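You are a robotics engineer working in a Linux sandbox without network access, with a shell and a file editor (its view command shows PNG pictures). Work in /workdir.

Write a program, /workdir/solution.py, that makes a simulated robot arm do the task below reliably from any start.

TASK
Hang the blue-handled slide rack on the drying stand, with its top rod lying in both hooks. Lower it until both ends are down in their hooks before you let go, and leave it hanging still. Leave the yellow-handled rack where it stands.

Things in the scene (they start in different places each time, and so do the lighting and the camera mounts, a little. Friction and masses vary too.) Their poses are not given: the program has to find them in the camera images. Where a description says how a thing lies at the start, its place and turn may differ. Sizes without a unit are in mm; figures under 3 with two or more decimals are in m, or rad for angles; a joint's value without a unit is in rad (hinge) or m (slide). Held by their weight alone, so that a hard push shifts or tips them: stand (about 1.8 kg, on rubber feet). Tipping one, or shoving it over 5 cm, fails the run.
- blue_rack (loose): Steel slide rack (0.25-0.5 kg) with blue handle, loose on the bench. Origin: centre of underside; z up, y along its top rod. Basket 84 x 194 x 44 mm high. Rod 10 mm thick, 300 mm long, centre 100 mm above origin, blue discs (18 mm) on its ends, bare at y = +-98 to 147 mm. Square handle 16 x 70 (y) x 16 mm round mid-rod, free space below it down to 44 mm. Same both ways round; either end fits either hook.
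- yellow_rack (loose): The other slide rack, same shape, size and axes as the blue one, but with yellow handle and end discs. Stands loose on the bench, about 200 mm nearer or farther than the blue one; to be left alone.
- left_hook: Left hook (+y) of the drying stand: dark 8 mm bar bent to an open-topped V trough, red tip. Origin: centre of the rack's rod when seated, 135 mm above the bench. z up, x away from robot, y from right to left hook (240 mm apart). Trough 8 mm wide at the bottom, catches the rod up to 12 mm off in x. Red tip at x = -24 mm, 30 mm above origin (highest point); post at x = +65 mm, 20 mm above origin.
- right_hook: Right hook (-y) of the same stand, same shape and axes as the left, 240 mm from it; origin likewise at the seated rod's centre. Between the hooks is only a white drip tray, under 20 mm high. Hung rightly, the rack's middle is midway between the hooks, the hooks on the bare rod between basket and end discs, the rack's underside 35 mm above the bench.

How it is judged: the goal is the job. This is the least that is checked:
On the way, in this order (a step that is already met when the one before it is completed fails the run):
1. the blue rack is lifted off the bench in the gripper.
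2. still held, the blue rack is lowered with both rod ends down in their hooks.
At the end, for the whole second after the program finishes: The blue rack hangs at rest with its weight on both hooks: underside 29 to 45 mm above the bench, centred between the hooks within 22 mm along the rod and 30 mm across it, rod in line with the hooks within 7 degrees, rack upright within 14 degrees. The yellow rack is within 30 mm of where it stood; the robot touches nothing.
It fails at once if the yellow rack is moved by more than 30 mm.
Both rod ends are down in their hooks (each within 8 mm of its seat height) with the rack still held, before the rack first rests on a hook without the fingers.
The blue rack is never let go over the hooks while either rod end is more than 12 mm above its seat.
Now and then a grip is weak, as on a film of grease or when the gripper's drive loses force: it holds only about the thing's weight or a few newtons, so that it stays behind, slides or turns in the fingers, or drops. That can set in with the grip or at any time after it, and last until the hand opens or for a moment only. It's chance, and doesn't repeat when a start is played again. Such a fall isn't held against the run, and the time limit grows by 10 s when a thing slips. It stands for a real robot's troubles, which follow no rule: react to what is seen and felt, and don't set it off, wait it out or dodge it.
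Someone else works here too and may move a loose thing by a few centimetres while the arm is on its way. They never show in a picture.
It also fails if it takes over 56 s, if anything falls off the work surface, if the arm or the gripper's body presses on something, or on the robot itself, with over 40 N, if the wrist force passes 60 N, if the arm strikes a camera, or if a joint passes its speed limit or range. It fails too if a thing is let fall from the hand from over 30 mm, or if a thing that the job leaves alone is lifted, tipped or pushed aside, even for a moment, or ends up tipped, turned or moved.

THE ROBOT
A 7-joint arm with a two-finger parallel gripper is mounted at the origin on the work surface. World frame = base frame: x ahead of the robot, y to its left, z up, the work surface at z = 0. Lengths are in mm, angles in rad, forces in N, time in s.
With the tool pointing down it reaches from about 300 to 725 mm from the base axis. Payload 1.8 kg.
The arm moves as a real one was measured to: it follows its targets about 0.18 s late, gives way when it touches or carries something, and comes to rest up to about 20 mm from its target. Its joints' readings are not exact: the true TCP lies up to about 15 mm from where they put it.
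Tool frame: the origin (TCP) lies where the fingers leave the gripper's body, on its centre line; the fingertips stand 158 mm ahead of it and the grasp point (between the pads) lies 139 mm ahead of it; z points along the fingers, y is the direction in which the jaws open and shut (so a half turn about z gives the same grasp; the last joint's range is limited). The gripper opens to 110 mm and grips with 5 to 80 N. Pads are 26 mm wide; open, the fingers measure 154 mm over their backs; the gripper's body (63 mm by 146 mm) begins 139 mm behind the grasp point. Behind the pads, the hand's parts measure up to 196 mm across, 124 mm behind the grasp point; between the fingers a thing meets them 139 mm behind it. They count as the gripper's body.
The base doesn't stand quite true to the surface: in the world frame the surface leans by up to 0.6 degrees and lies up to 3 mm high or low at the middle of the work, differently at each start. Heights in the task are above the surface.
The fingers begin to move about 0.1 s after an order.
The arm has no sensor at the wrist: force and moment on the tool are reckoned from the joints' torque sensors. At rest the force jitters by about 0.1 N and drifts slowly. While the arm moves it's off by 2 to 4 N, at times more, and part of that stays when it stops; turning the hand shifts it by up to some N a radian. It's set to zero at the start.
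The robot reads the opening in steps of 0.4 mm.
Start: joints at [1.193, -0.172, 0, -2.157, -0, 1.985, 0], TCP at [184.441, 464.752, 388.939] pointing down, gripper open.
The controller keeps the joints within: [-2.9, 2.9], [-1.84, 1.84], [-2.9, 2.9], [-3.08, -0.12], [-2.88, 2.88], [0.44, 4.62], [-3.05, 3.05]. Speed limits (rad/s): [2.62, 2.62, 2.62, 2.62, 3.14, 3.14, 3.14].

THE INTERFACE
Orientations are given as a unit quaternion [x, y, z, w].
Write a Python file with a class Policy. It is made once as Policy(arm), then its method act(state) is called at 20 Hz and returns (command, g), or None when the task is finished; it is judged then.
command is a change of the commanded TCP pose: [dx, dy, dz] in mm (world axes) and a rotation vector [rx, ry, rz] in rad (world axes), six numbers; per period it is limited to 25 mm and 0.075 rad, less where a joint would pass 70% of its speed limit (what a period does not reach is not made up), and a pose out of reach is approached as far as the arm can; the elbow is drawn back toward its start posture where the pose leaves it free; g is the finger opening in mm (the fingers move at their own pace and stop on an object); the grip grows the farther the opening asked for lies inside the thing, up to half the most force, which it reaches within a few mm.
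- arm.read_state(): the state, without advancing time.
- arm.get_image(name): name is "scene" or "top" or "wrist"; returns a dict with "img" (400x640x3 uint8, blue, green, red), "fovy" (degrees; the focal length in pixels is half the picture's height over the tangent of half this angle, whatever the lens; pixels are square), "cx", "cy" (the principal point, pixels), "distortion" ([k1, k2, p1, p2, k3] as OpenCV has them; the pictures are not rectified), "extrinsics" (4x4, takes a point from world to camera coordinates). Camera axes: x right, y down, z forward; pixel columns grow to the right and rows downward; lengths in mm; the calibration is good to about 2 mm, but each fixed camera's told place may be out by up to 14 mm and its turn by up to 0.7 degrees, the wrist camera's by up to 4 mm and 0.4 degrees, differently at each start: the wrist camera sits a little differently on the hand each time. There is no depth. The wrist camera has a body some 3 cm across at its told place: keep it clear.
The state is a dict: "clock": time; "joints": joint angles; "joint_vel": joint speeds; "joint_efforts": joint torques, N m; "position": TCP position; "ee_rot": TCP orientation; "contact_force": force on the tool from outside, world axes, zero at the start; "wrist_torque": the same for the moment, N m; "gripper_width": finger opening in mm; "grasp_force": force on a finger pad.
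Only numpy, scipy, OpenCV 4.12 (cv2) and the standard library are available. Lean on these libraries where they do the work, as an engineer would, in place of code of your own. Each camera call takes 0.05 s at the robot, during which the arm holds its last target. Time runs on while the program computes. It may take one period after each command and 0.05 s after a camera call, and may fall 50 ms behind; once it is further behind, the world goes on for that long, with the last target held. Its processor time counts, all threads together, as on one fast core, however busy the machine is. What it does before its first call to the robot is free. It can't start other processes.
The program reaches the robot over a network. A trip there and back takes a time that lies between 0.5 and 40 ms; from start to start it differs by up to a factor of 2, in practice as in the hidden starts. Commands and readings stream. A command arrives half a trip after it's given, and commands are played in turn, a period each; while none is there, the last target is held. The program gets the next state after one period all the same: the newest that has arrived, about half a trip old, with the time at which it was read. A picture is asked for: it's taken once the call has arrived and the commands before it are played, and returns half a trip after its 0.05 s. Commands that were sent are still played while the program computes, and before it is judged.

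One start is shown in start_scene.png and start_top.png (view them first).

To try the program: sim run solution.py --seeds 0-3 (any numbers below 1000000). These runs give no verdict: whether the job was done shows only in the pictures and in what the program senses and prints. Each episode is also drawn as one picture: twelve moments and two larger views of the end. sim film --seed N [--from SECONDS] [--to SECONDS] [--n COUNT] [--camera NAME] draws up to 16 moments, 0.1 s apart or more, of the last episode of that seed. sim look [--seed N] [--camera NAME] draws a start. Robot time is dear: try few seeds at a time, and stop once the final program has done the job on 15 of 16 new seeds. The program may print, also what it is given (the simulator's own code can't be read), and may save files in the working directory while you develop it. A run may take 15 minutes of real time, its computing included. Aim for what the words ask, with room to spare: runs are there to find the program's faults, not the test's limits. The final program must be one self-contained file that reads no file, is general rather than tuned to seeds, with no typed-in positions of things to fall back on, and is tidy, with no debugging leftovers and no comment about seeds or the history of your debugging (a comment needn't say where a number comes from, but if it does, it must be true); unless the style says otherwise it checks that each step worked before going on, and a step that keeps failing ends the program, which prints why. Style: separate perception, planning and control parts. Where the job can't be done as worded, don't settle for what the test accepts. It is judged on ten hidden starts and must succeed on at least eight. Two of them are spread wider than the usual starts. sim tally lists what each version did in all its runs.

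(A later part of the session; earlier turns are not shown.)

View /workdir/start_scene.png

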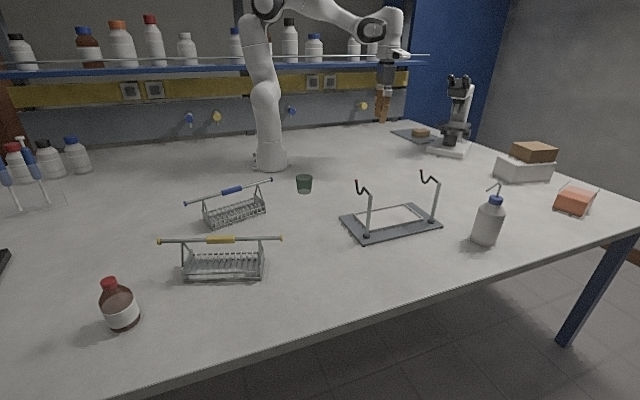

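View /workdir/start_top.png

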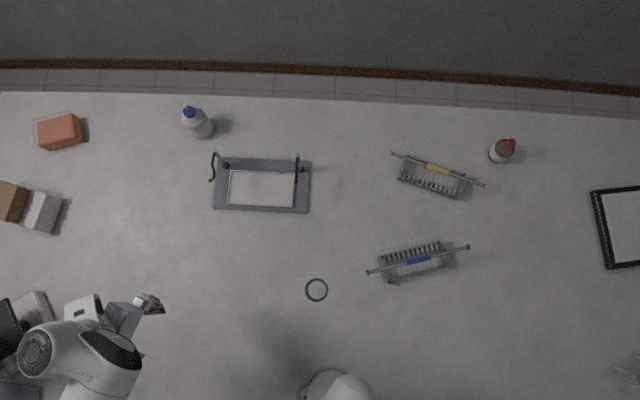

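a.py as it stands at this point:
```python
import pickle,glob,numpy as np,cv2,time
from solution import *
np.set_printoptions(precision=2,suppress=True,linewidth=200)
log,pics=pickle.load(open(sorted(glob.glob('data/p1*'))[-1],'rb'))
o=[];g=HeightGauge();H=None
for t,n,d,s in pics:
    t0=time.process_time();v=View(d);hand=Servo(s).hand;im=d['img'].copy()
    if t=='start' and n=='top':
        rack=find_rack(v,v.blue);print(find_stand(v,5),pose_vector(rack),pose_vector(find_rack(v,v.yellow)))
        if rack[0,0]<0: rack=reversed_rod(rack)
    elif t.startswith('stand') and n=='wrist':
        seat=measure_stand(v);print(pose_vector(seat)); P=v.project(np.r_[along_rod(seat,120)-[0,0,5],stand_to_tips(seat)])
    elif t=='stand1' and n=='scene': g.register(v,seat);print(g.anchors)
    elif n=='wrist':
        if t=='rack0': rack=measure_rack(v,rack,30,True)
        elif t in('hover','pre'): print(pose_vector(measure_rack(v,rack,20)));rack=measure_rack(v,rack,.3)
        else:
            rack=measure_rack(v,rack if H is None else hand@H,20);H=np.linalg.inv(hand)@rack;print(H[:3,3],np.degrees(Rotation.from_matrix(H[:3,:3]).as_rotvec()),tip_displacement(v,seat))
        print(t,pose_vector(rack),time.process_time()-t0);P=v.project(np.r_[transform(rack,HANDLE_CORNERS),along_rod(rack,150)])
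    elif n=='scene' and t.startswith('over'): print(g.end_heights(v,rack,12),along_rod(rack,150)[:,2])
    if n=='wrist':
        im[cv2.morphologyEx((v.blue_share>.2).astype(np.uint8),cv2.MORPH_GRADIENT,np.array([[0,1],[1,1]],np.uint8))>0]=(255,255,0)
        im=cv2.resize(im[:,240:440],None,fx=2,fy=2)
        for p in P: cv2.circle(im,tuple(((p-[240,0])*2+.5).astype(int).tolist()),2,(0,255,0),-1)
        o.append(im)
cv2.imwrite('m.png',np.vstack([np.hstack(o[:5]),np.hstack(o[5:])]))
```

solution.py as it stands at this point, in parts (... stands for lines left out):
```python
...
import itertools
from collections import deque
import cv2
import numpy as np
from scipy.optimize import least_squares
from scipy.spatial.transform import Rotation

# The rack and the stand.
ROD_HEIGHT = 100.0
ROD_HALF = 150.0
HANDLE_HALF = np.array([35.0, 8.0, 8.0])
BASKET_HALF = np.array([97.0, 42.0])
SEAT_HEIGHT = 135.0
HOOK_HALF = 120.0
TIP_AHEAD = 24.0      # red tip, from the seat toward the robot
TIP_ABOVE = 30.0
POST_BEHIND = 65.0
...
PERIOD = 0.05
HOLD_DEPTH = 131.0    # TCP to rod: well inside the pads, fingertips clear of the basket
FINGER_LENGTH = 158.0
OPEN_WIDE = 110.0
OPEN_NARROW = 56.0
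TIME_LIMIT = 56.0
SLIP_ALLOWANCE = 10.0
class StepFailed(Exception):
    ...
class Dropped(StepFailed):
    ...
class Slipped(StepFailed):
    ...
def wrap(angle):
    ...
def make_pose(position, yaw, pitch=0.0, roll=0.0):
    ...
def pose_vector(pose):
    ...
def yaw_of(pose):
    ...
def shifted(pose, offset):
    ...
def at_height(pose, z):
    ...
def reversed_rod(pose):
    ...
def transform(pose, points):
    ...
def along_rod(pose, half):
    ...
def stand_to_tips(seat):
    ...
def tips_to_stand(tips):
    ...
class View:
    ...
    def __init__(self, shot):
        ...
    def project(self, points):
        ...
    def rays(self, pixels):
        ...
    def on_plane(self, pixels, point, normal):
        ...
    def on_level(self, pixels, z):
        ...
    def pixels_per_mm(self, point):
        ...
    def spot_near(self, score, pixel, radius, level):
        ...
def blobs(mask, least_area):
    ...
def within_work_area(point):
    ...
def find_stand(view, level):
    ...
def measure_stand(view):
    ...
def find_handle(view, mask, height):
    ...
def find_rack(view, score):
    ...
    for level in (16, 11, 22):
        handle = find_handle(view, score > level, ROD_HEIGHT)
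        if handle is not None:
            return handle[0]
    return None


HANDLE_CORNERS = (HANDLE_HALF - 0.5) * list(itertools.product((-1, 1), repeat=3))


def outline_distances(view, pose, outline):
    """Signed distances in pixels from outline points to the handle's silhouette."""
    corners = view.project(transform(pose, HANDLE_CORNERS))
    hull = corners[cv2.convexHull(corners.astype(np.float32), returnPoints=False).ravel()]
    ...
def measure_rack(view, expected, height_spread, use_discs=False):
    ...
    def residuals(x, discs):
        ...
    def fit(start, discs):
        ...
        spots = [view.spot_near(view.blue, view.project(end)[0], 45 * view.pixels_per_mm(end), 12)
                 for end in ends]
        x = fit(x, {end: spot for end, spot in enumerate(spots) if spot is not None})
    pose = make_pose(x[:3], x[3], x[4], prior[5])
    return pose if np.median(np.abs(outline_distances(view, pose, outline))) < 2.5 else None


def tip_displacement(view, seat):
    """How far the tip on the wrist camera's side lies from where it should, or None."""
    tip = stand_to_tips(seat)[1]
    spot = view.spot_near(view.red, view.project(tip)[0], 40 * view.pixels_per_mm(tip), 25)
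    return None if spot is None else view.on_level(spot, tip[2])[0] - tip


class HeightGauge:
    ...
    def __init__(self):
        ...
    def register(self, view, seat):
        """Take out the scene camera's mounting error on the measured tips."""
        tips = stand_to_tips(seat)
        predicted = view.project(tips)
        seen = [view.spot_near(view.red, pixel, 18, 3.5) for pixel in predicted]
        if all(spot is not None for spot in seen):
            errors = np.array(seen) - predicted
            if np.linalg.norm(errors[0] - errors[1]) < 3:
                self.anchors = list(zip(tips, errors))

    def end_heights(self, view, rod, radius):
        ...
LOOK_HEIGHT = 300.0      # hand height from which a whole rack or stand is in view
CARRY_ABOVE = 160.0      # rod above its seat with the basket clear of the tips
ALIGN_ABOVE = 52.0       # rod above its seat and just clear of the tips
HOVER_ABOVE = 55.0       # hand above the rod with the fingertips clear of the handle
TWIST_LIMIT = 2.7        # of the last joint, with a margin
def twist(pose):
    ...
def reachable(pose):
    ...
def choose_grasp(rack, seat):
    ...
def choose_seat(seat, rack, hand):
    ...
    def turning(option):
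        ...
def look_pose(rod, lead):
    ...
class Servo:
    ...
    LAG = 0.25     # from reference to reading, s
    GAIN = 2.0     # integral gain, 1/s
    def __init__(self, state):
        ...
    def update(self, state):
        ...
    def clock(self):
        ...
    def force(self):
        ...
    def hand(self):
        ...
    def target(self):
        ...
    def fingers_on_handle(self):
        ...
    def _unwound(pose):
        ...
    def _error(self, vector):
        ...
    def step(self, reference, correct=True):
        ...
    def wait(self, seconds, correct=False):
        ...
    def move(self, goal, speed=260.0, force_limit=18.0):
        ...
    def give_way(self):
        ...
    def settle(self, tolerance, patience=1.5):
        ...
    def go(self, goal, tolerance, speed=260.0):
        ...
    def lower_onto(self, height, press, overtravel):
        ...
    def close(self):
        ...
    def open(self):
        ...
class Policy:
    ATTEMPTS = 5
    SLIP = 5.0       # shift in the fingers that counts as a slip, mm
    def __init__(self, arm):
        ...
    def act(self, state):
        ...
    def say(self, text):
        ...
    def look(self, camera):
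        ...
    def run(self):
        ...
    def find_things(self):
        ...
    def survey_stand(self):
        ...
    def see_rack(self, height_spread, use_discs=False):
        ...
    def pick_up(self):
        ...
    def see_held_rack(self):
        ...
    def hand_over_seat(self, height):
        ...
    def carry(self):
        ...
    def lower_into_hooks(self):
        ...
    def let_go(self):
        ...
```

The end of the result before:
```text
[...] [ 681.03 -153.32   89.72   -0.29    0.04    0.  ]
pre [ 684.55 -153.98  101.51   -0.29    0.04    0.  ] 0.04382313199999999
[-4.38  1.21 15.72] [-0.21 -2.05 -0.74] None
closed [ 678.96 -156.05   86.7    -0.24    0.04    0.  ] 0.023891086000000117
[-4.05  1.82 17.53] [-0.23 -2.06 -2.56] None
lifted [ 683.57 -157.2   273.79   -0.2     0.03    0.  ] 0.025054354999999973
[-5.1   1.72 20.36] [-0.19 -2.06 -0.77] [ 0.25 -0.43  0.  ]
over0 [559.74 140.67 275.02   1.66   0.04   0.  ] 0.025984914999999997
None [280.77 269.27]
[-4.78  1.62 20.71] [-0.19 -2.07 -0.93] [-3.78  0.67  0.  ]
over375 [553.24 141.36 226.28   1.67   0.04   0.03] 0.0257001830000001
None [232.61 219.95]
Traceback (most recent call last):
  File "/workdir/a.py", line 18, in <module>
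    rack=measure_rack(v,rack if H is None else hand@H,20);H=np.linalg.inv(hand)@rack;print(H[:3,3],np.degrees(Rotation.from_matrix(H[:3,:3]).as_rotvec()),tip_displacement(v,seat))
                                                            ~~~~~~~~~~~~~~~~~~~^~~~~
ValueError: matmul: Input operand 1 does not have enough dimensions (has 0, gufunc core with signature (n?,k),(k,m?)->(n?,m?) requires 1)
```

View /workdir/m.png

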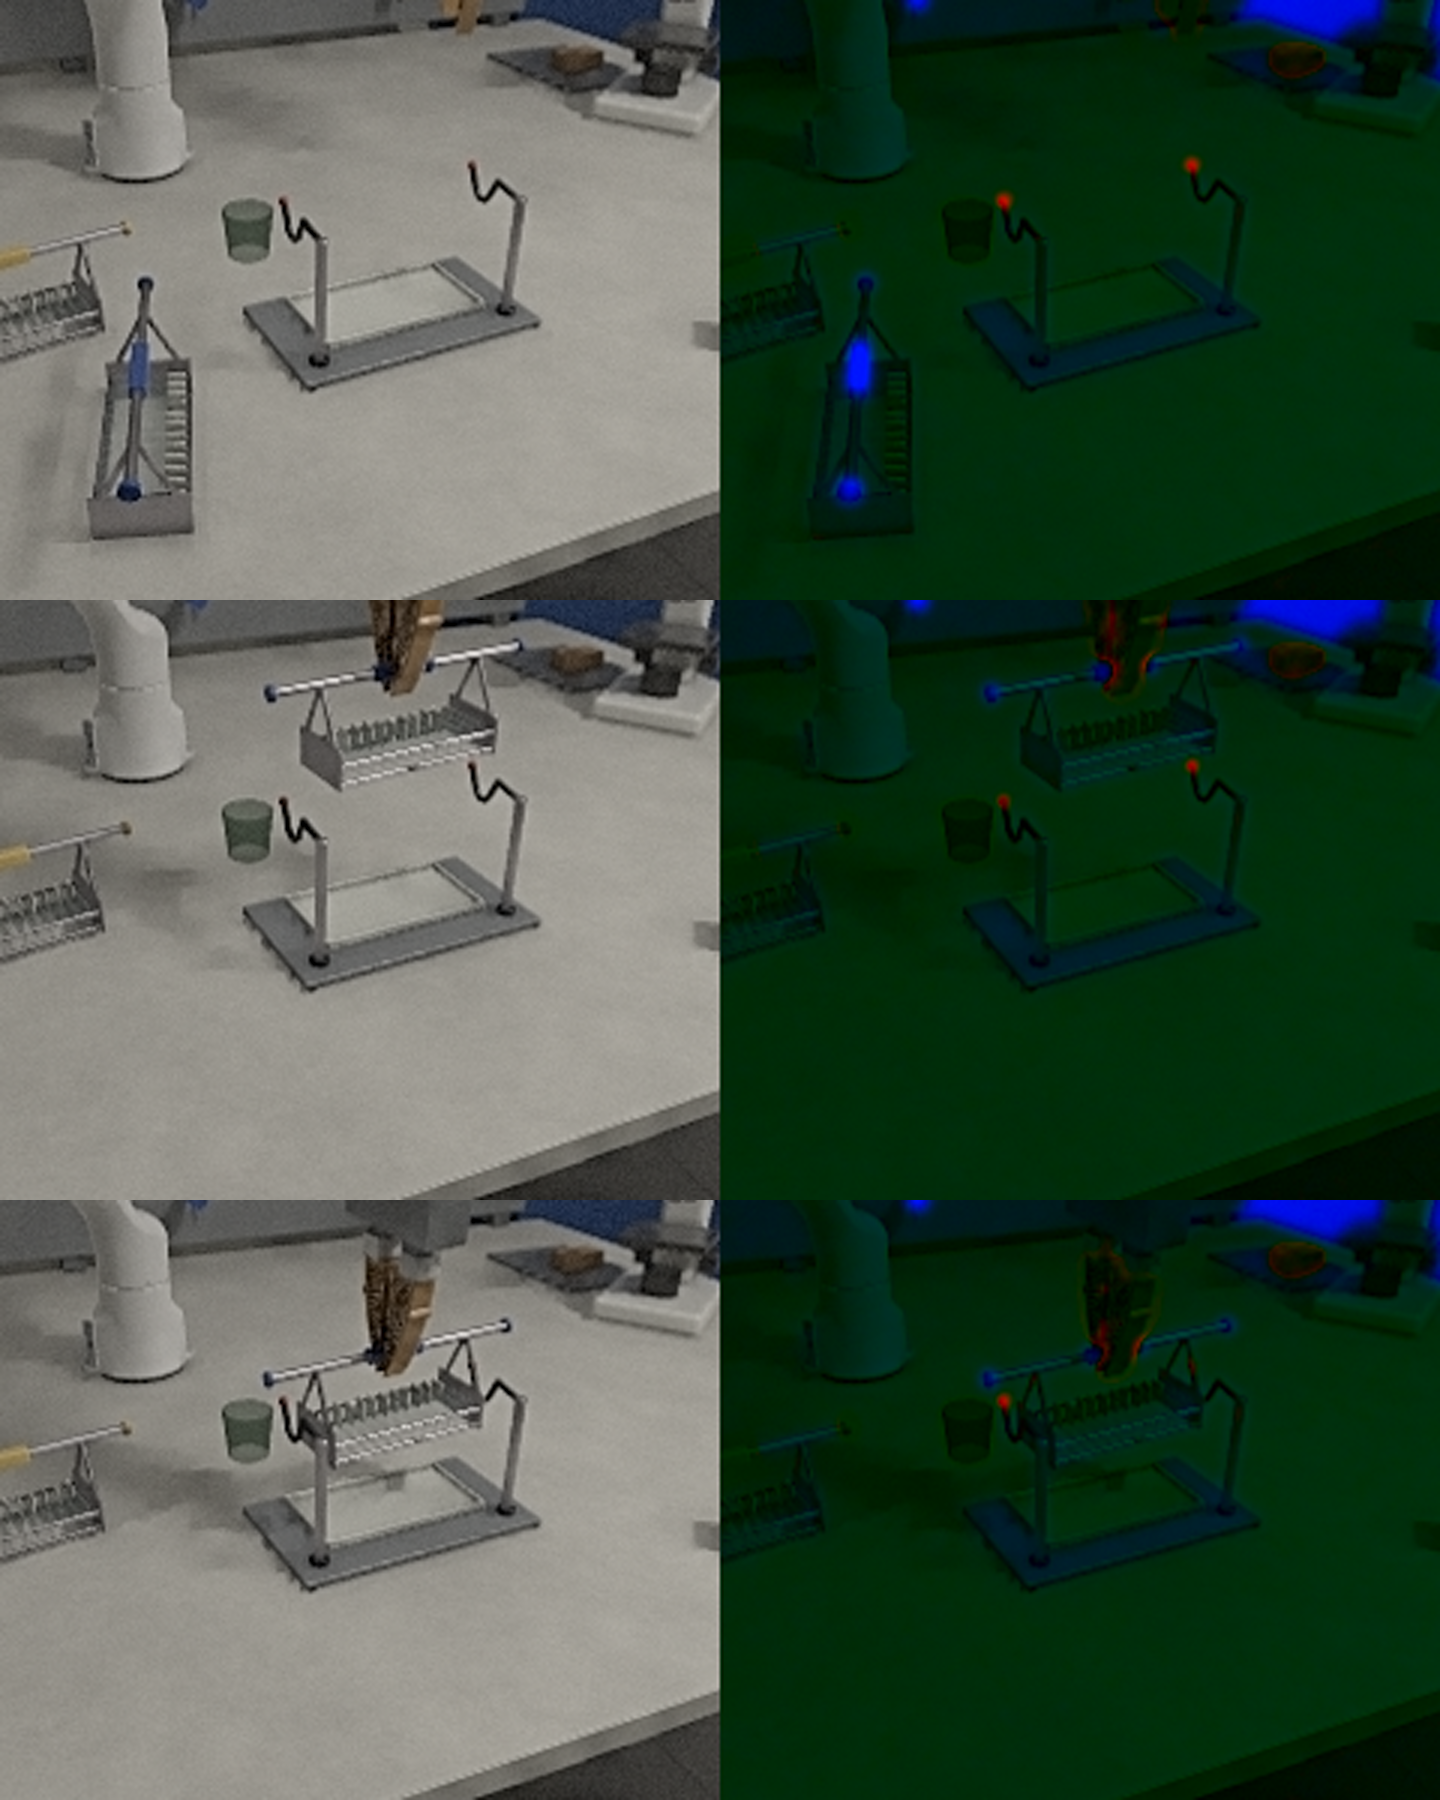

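```bash
cd /workdir; cat > b.py <<'E'
import pickle,glob,numpy as np,cv2,time
from solution import *
log,pics=pickle.load(open(sorted(glob.glob('data/p1*'))[-1],'rb'))
o=[];o2=[]
for t,n,d,s in pics:
    if n=='wrist' and t in('hover','pre','closed','lifted','over0','over335'):
        v=View(d);z=lambda a:cv2.resize(a[165:340,295:370],None,fx=4,fy=4,interpolation=cv2.INTER_CUBIC)
        im=z(d['img']);sh=z(v.blue_share)
        for l,c in((.2,(0,255,0)),(.0,(0,255,255))):cv2.drawContours(im,cv2.findContours((sh>l).astype(np.uint8),cv2.RETR_LIST,1)[0],-1,c,1)
        o.append(im);o2.append(cv2.applyColorMap(np.clip(128+sh*200,0,255).astype(np.uint8),cv2.COLORMAP_JET))
        print(t,v.blue_share[205,310:352:2].round(2))
cv2.imwrite('m.png',np.vstack([np.hstack(o),np.hstack(o2)]))
E
python3 b.py
```

View /workdir/m.png

```text
hover [0.02 0.02 0.06 0.14 0.25 0.31 0.33 0.33 0.32 0.32 0.32 0.32 0.33 0.33
 0.32 0.31 0.15 0.05 0.02 0.01 0.01]
pre [0.06 0.15 0.26 0.32 0.33 0.33 0.33 0.32 0.32 0.32 0.32 0.32 0.32 0.32
 0.33 0.33 0.35 0.29 0.1  0.03 0.01]
closed [0.01 0.03 0.1  0.21 0.3  0.32 0.32 0.31 0.31 0.31 0.32 0.32 0.32 0.32
 0.32 0.32 0.33 0.34 0.35 0.19 0.06]
lifted [0.01 0.03 0.09 0.22 0.31 0.33 0.33 0.33 0.32 0.32 0.33 0.33 0.34 0.33
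 0.33 0.33 0.33 0.35 0.31 0.11 0.03]
over0 [0.01 0.02 0.05 0.17 0.32 0.34 0.34 0.35 0.37 0.37 0.38 0.39 0.39 0.38
 0.37 0.36 0.36 0.37 0.34 0.18 0.06]
over335 [0.01 0.02 0.07 0.2  0.33 0.34 0.34 0.36 0.37 0.38 0.38 0.39 0.39 0.38
 0.37 0.36 0.36 0.37 0.33 0.16 0.06]
```

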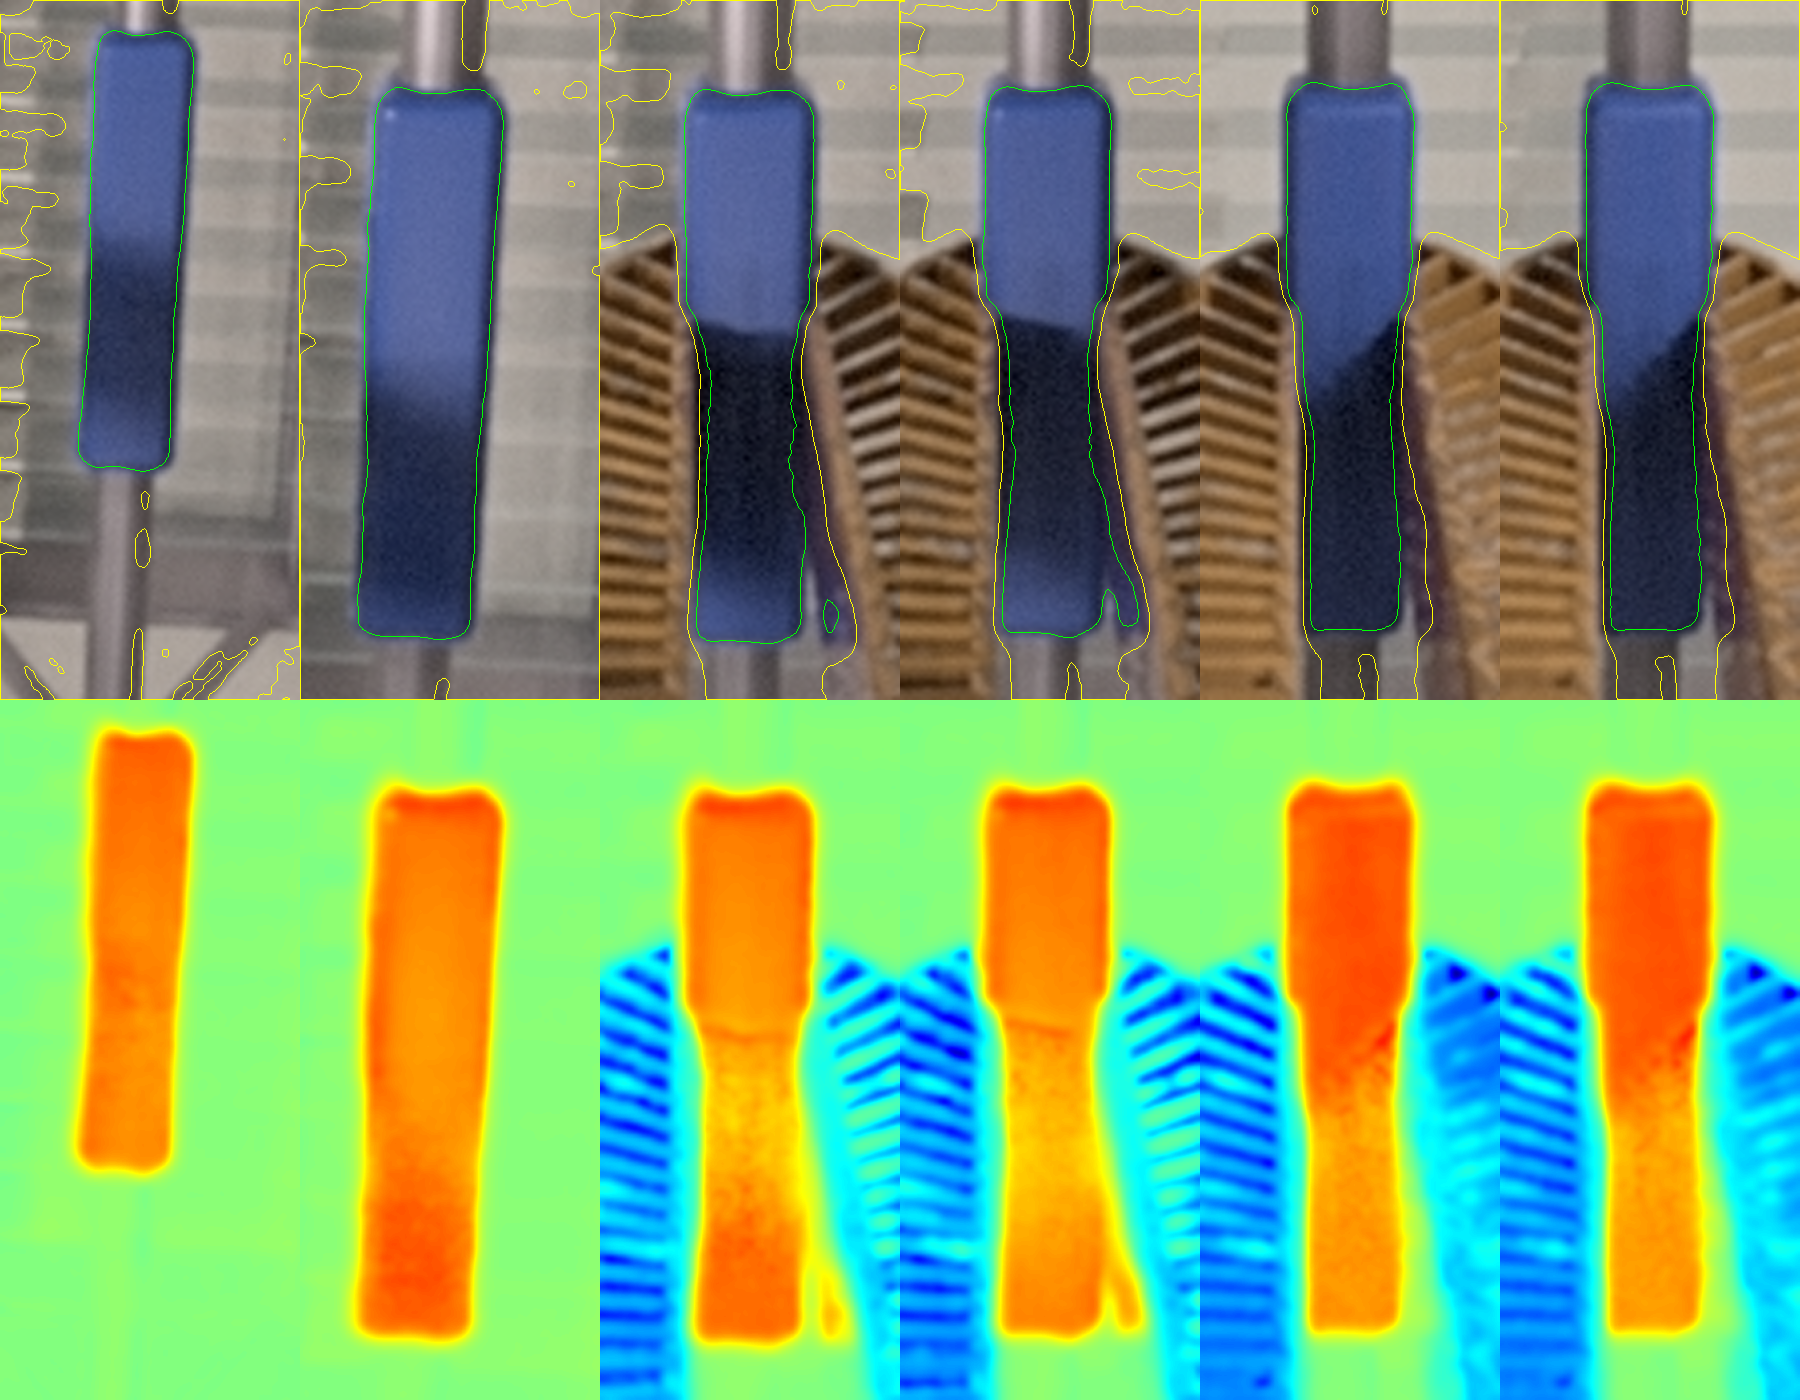

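```bash
cd /workdir; python3 - <<'E'
s=open('solution.py').read()
a=s.index('HANDLE_CORNERS =');b=s.index('def tip_displacement')
s=s[:a]+'''def extent(profile, steps, level):
    """Where a profile first rises above a level and where it last falls below it, or None."""
    inside = np.flatnonzero(profile > level)
    if len(inside) == 0 or inside[0] == 0 or inside[-1] == len(profile) - 1:
        return None
    first, last = [inside[0] - 1, inside[0]], [inside[-1] + 1, inside[-1]]
    return np.array([np.interp(level, profile[pair], steps[pair]) for pair in (first, last)])


def handle_ends(view, pixels):
    """The pixels at the middle of the handle's two end edges, or None."""
    centre = pixels.mean(axis=0)
    variances, axes = np.linalg.eigh(np.cov(pixels.T))
    (half_width, half_length), (across, along) = np.sqrt(3 * variances), axes.T
    lengthwise = np.arange(-1.25 * half_length - 4, 1.25 * half_length + 4, 0.5)
    crosswise = np.arange(-half_width - 8, half_width + 8, 0.5)
    grid = centre + lengthwise[:, None, None] * along + crosswise[None, :, None] * across
    patch = cv2.remap(view.blue_share, grid.astype(np.float32), None, cv2.INTER_LINEAR)
    level = 0.42 * np.median(view.blue_share[pixels[:, 1], pixels[:, 0]])
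    ends = extent(patch[:, np.abs(crosswise) < 0.3 * half_width].mean(axis=1), lengthwise, level)
    if ends is None:
        return None
    # The sides are read near the ends, where the fingers do not cover them.
    stations = ends + np.array([0.15, -0.15]) * (ends[1] - ends[0])
    sides = [extent(patch[np.abs(lengthwise - station) < 0.18 * half_length].mean(axis=0), crosswise, 1.5 * level)
             for station in stations]
    if any(side is None for side in sides):
        return None
    middles = np.polyval(np.polyfit(stations, np.mean(sides, axis=1), 1), ends)
    found = centre + np.outer(ends, along) + np.outer(middles, across)
    return found if np.all((found > 3) & (found < view.size - 4)) else None


def fit_rod(view, landmarks, pixels, expected, height_spread, pitch_spread):
    """The rod frame that puts the landmarks on their pixels, near the expected height and pitch."""
    prior = pose_vector(expected)

    def residuals(x):
        misses = view.project(transform(make_pose(x[:3], x[3], x[4], prior[5]), landmarks)) - pixels
        return np.r_[misses.ravel(), (x[2] - prior[2]) / height_spread, (x[4] - prior[4]) / pitch_spread]

    x = least_squares(residuals, prior[:5], method="lm", x_scale=[1, 1, 1, .01, .01], xtol=1e-4).x
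    return make_pose(x[:3], x[3], x[4], prior[5])


def measure_rack(view, expected, height_spread, use_discs=False):
    """The blue rack's rod frame from the wrist camera, or None.

    The ends of the handle are fitted, and the discs if asked for and in view. Without
    both discs the pitch cannot be seen and stays as expected.
    """
    mask = cv2.morphologyEx((view.blue_share > 0.13).astype(np.uint8), cv2.MORPH_OPEN, np.ones((7, 7)))
    handle = find_handle(view, mask, expected[2, 3] + HANDLE_EDGE_ABOVE)
    ends = None if handle is None else handle_ends(view, handle[1])
    if ends is None:
        return None
    points = view.on_level(ends, expected[2, 3] + HANDLE_EDGE_ABOVE)
    if (points[1] - points[0]) @ expected[:3, 0] < 0:
        ends, points = ends[::-1], points[::-1]
    direction = points[1] - points[0]
    start = make_pose(points.mean(axis=0) - [0, 0, HANDLE_EDGE_ABOVE],
                      np.arctan2(direction[1], direction[0]), *pose_vector(expected)[4:])
    landmarks = [[side * HANDLE_HALF, 0, -HANDLE_EDGE_ABOVE] for side in (-1, 1)]
    pixels = list(ends)
    pose = fit_rod(view, landmarks, pixels, start, height_spread, 0.001)
    if use_discs:
        for side, end in zip((-1, 1), along_rod(pose, ROD_HALF)):
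            spot = view.spot_near(view.blue, view.project(end)[0], 45 * view.pixels_per_mm(end), 12)
            if spot is not None:
                landmarks.append([side * ROD_HALF, 0, 0])
                pixels.append(spot)
        pose = fit_rod(view, landmarks, pixels, start, height_spread, 0.3 if len(pixels) == 4 else 0.001)
    return pose


'''+s[b:]
s=s.replace("HANDLE_HALF = np.array([35.0, 8.0, 8.0])","HANDLE_HALF = 35.0\nHANDLE_EDGE_ABOVE = 6.5   # the visible edge of a handle's end, above the rod's axis")
s=s.replace("errors[0] - errors[1]) < 3","errors[0] - errors[1]) < 4")
open('solution.py','w').write(s)
E
sed -i 's/transform(rack,HANDLE_CORNERS)/transform(rack,[[35,0,-6.5],[-35,0,-6.5]])/' a.py; python3 a.py
```

View /workdir/m.png

```text
[[541.66  25.94 165.  ]
 [529.35 265.38 165.  ]] [ 703.6  -175.34  100.      2.85    0.      0.  ] [ 447.98 -269.34  100.      1.76    0.      0.  ]
[566.32 144.36 135.6    1.61   0.     0.  ]
[566.34 144.11 135.93   1.61   0.     0.  ]
[(array([546.85,  23.3 , 165.93]), array([2.43, 2.73])), (array([537.86, 263.13, 165.93]), array([0.29, 2.6 ]))]
rack0 [ 687.9  -157.63  105.86   -0.3     0.02    0.  ] 0.01831872499999987
[ 686.87 -155.79  102.3    -0.29    0.02    0.  ]
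hover [ 687.86 -155.98  105.83   -0.29    0.02    0.  ] 0.02057369100000006
[ 686.57 -154.61  102.13   -0.29    0.02    0.  ]
pre [ 687.89 -154.9   105.73   -0.29    0.02    0.  ] 0.02652780499999996
[ 2.8  0.8 -1.1] [-0.2  -0.51 -0.92] None
closed [ 686.13 -157.5   103.46   -0.23    0.02    0.  ] 0.017459826000000067
[2.99 1.41 0.19] [-0.2  -0.51 -2.58] None
lifted [ 690.36 -158.57  291.19   -0.2     0.      0.  ] 0.015751544000000006
[2.17 1.27 2.11] [-0.19 -0.5  -1.15] [ 0.25 -0.43  0.  ]
over0 [558.87 147.93 293.26   1.67   0.01   0.  ] 0.016135865000000083
None [294.94 291.58]
[2.73 1.14 2.14] [-0.19 -0.51 -1.26] [-3.78  0.67  0.  ]
over375 [552.72 148.97 244.8    1.68   0.01   0.03] 0.018835551999999867
[245.64 252.19] [247.02 242.59]
[2.73 1.13 2.2 ] [-0.19 -0.51 -1.37] [-1.63  1.8   0.  ]
over335 [555.74 148.93 202.23   1.68   0.01   0.03] 0.013361877999999994
[204.43 209.82] [204.34 200.13]
```

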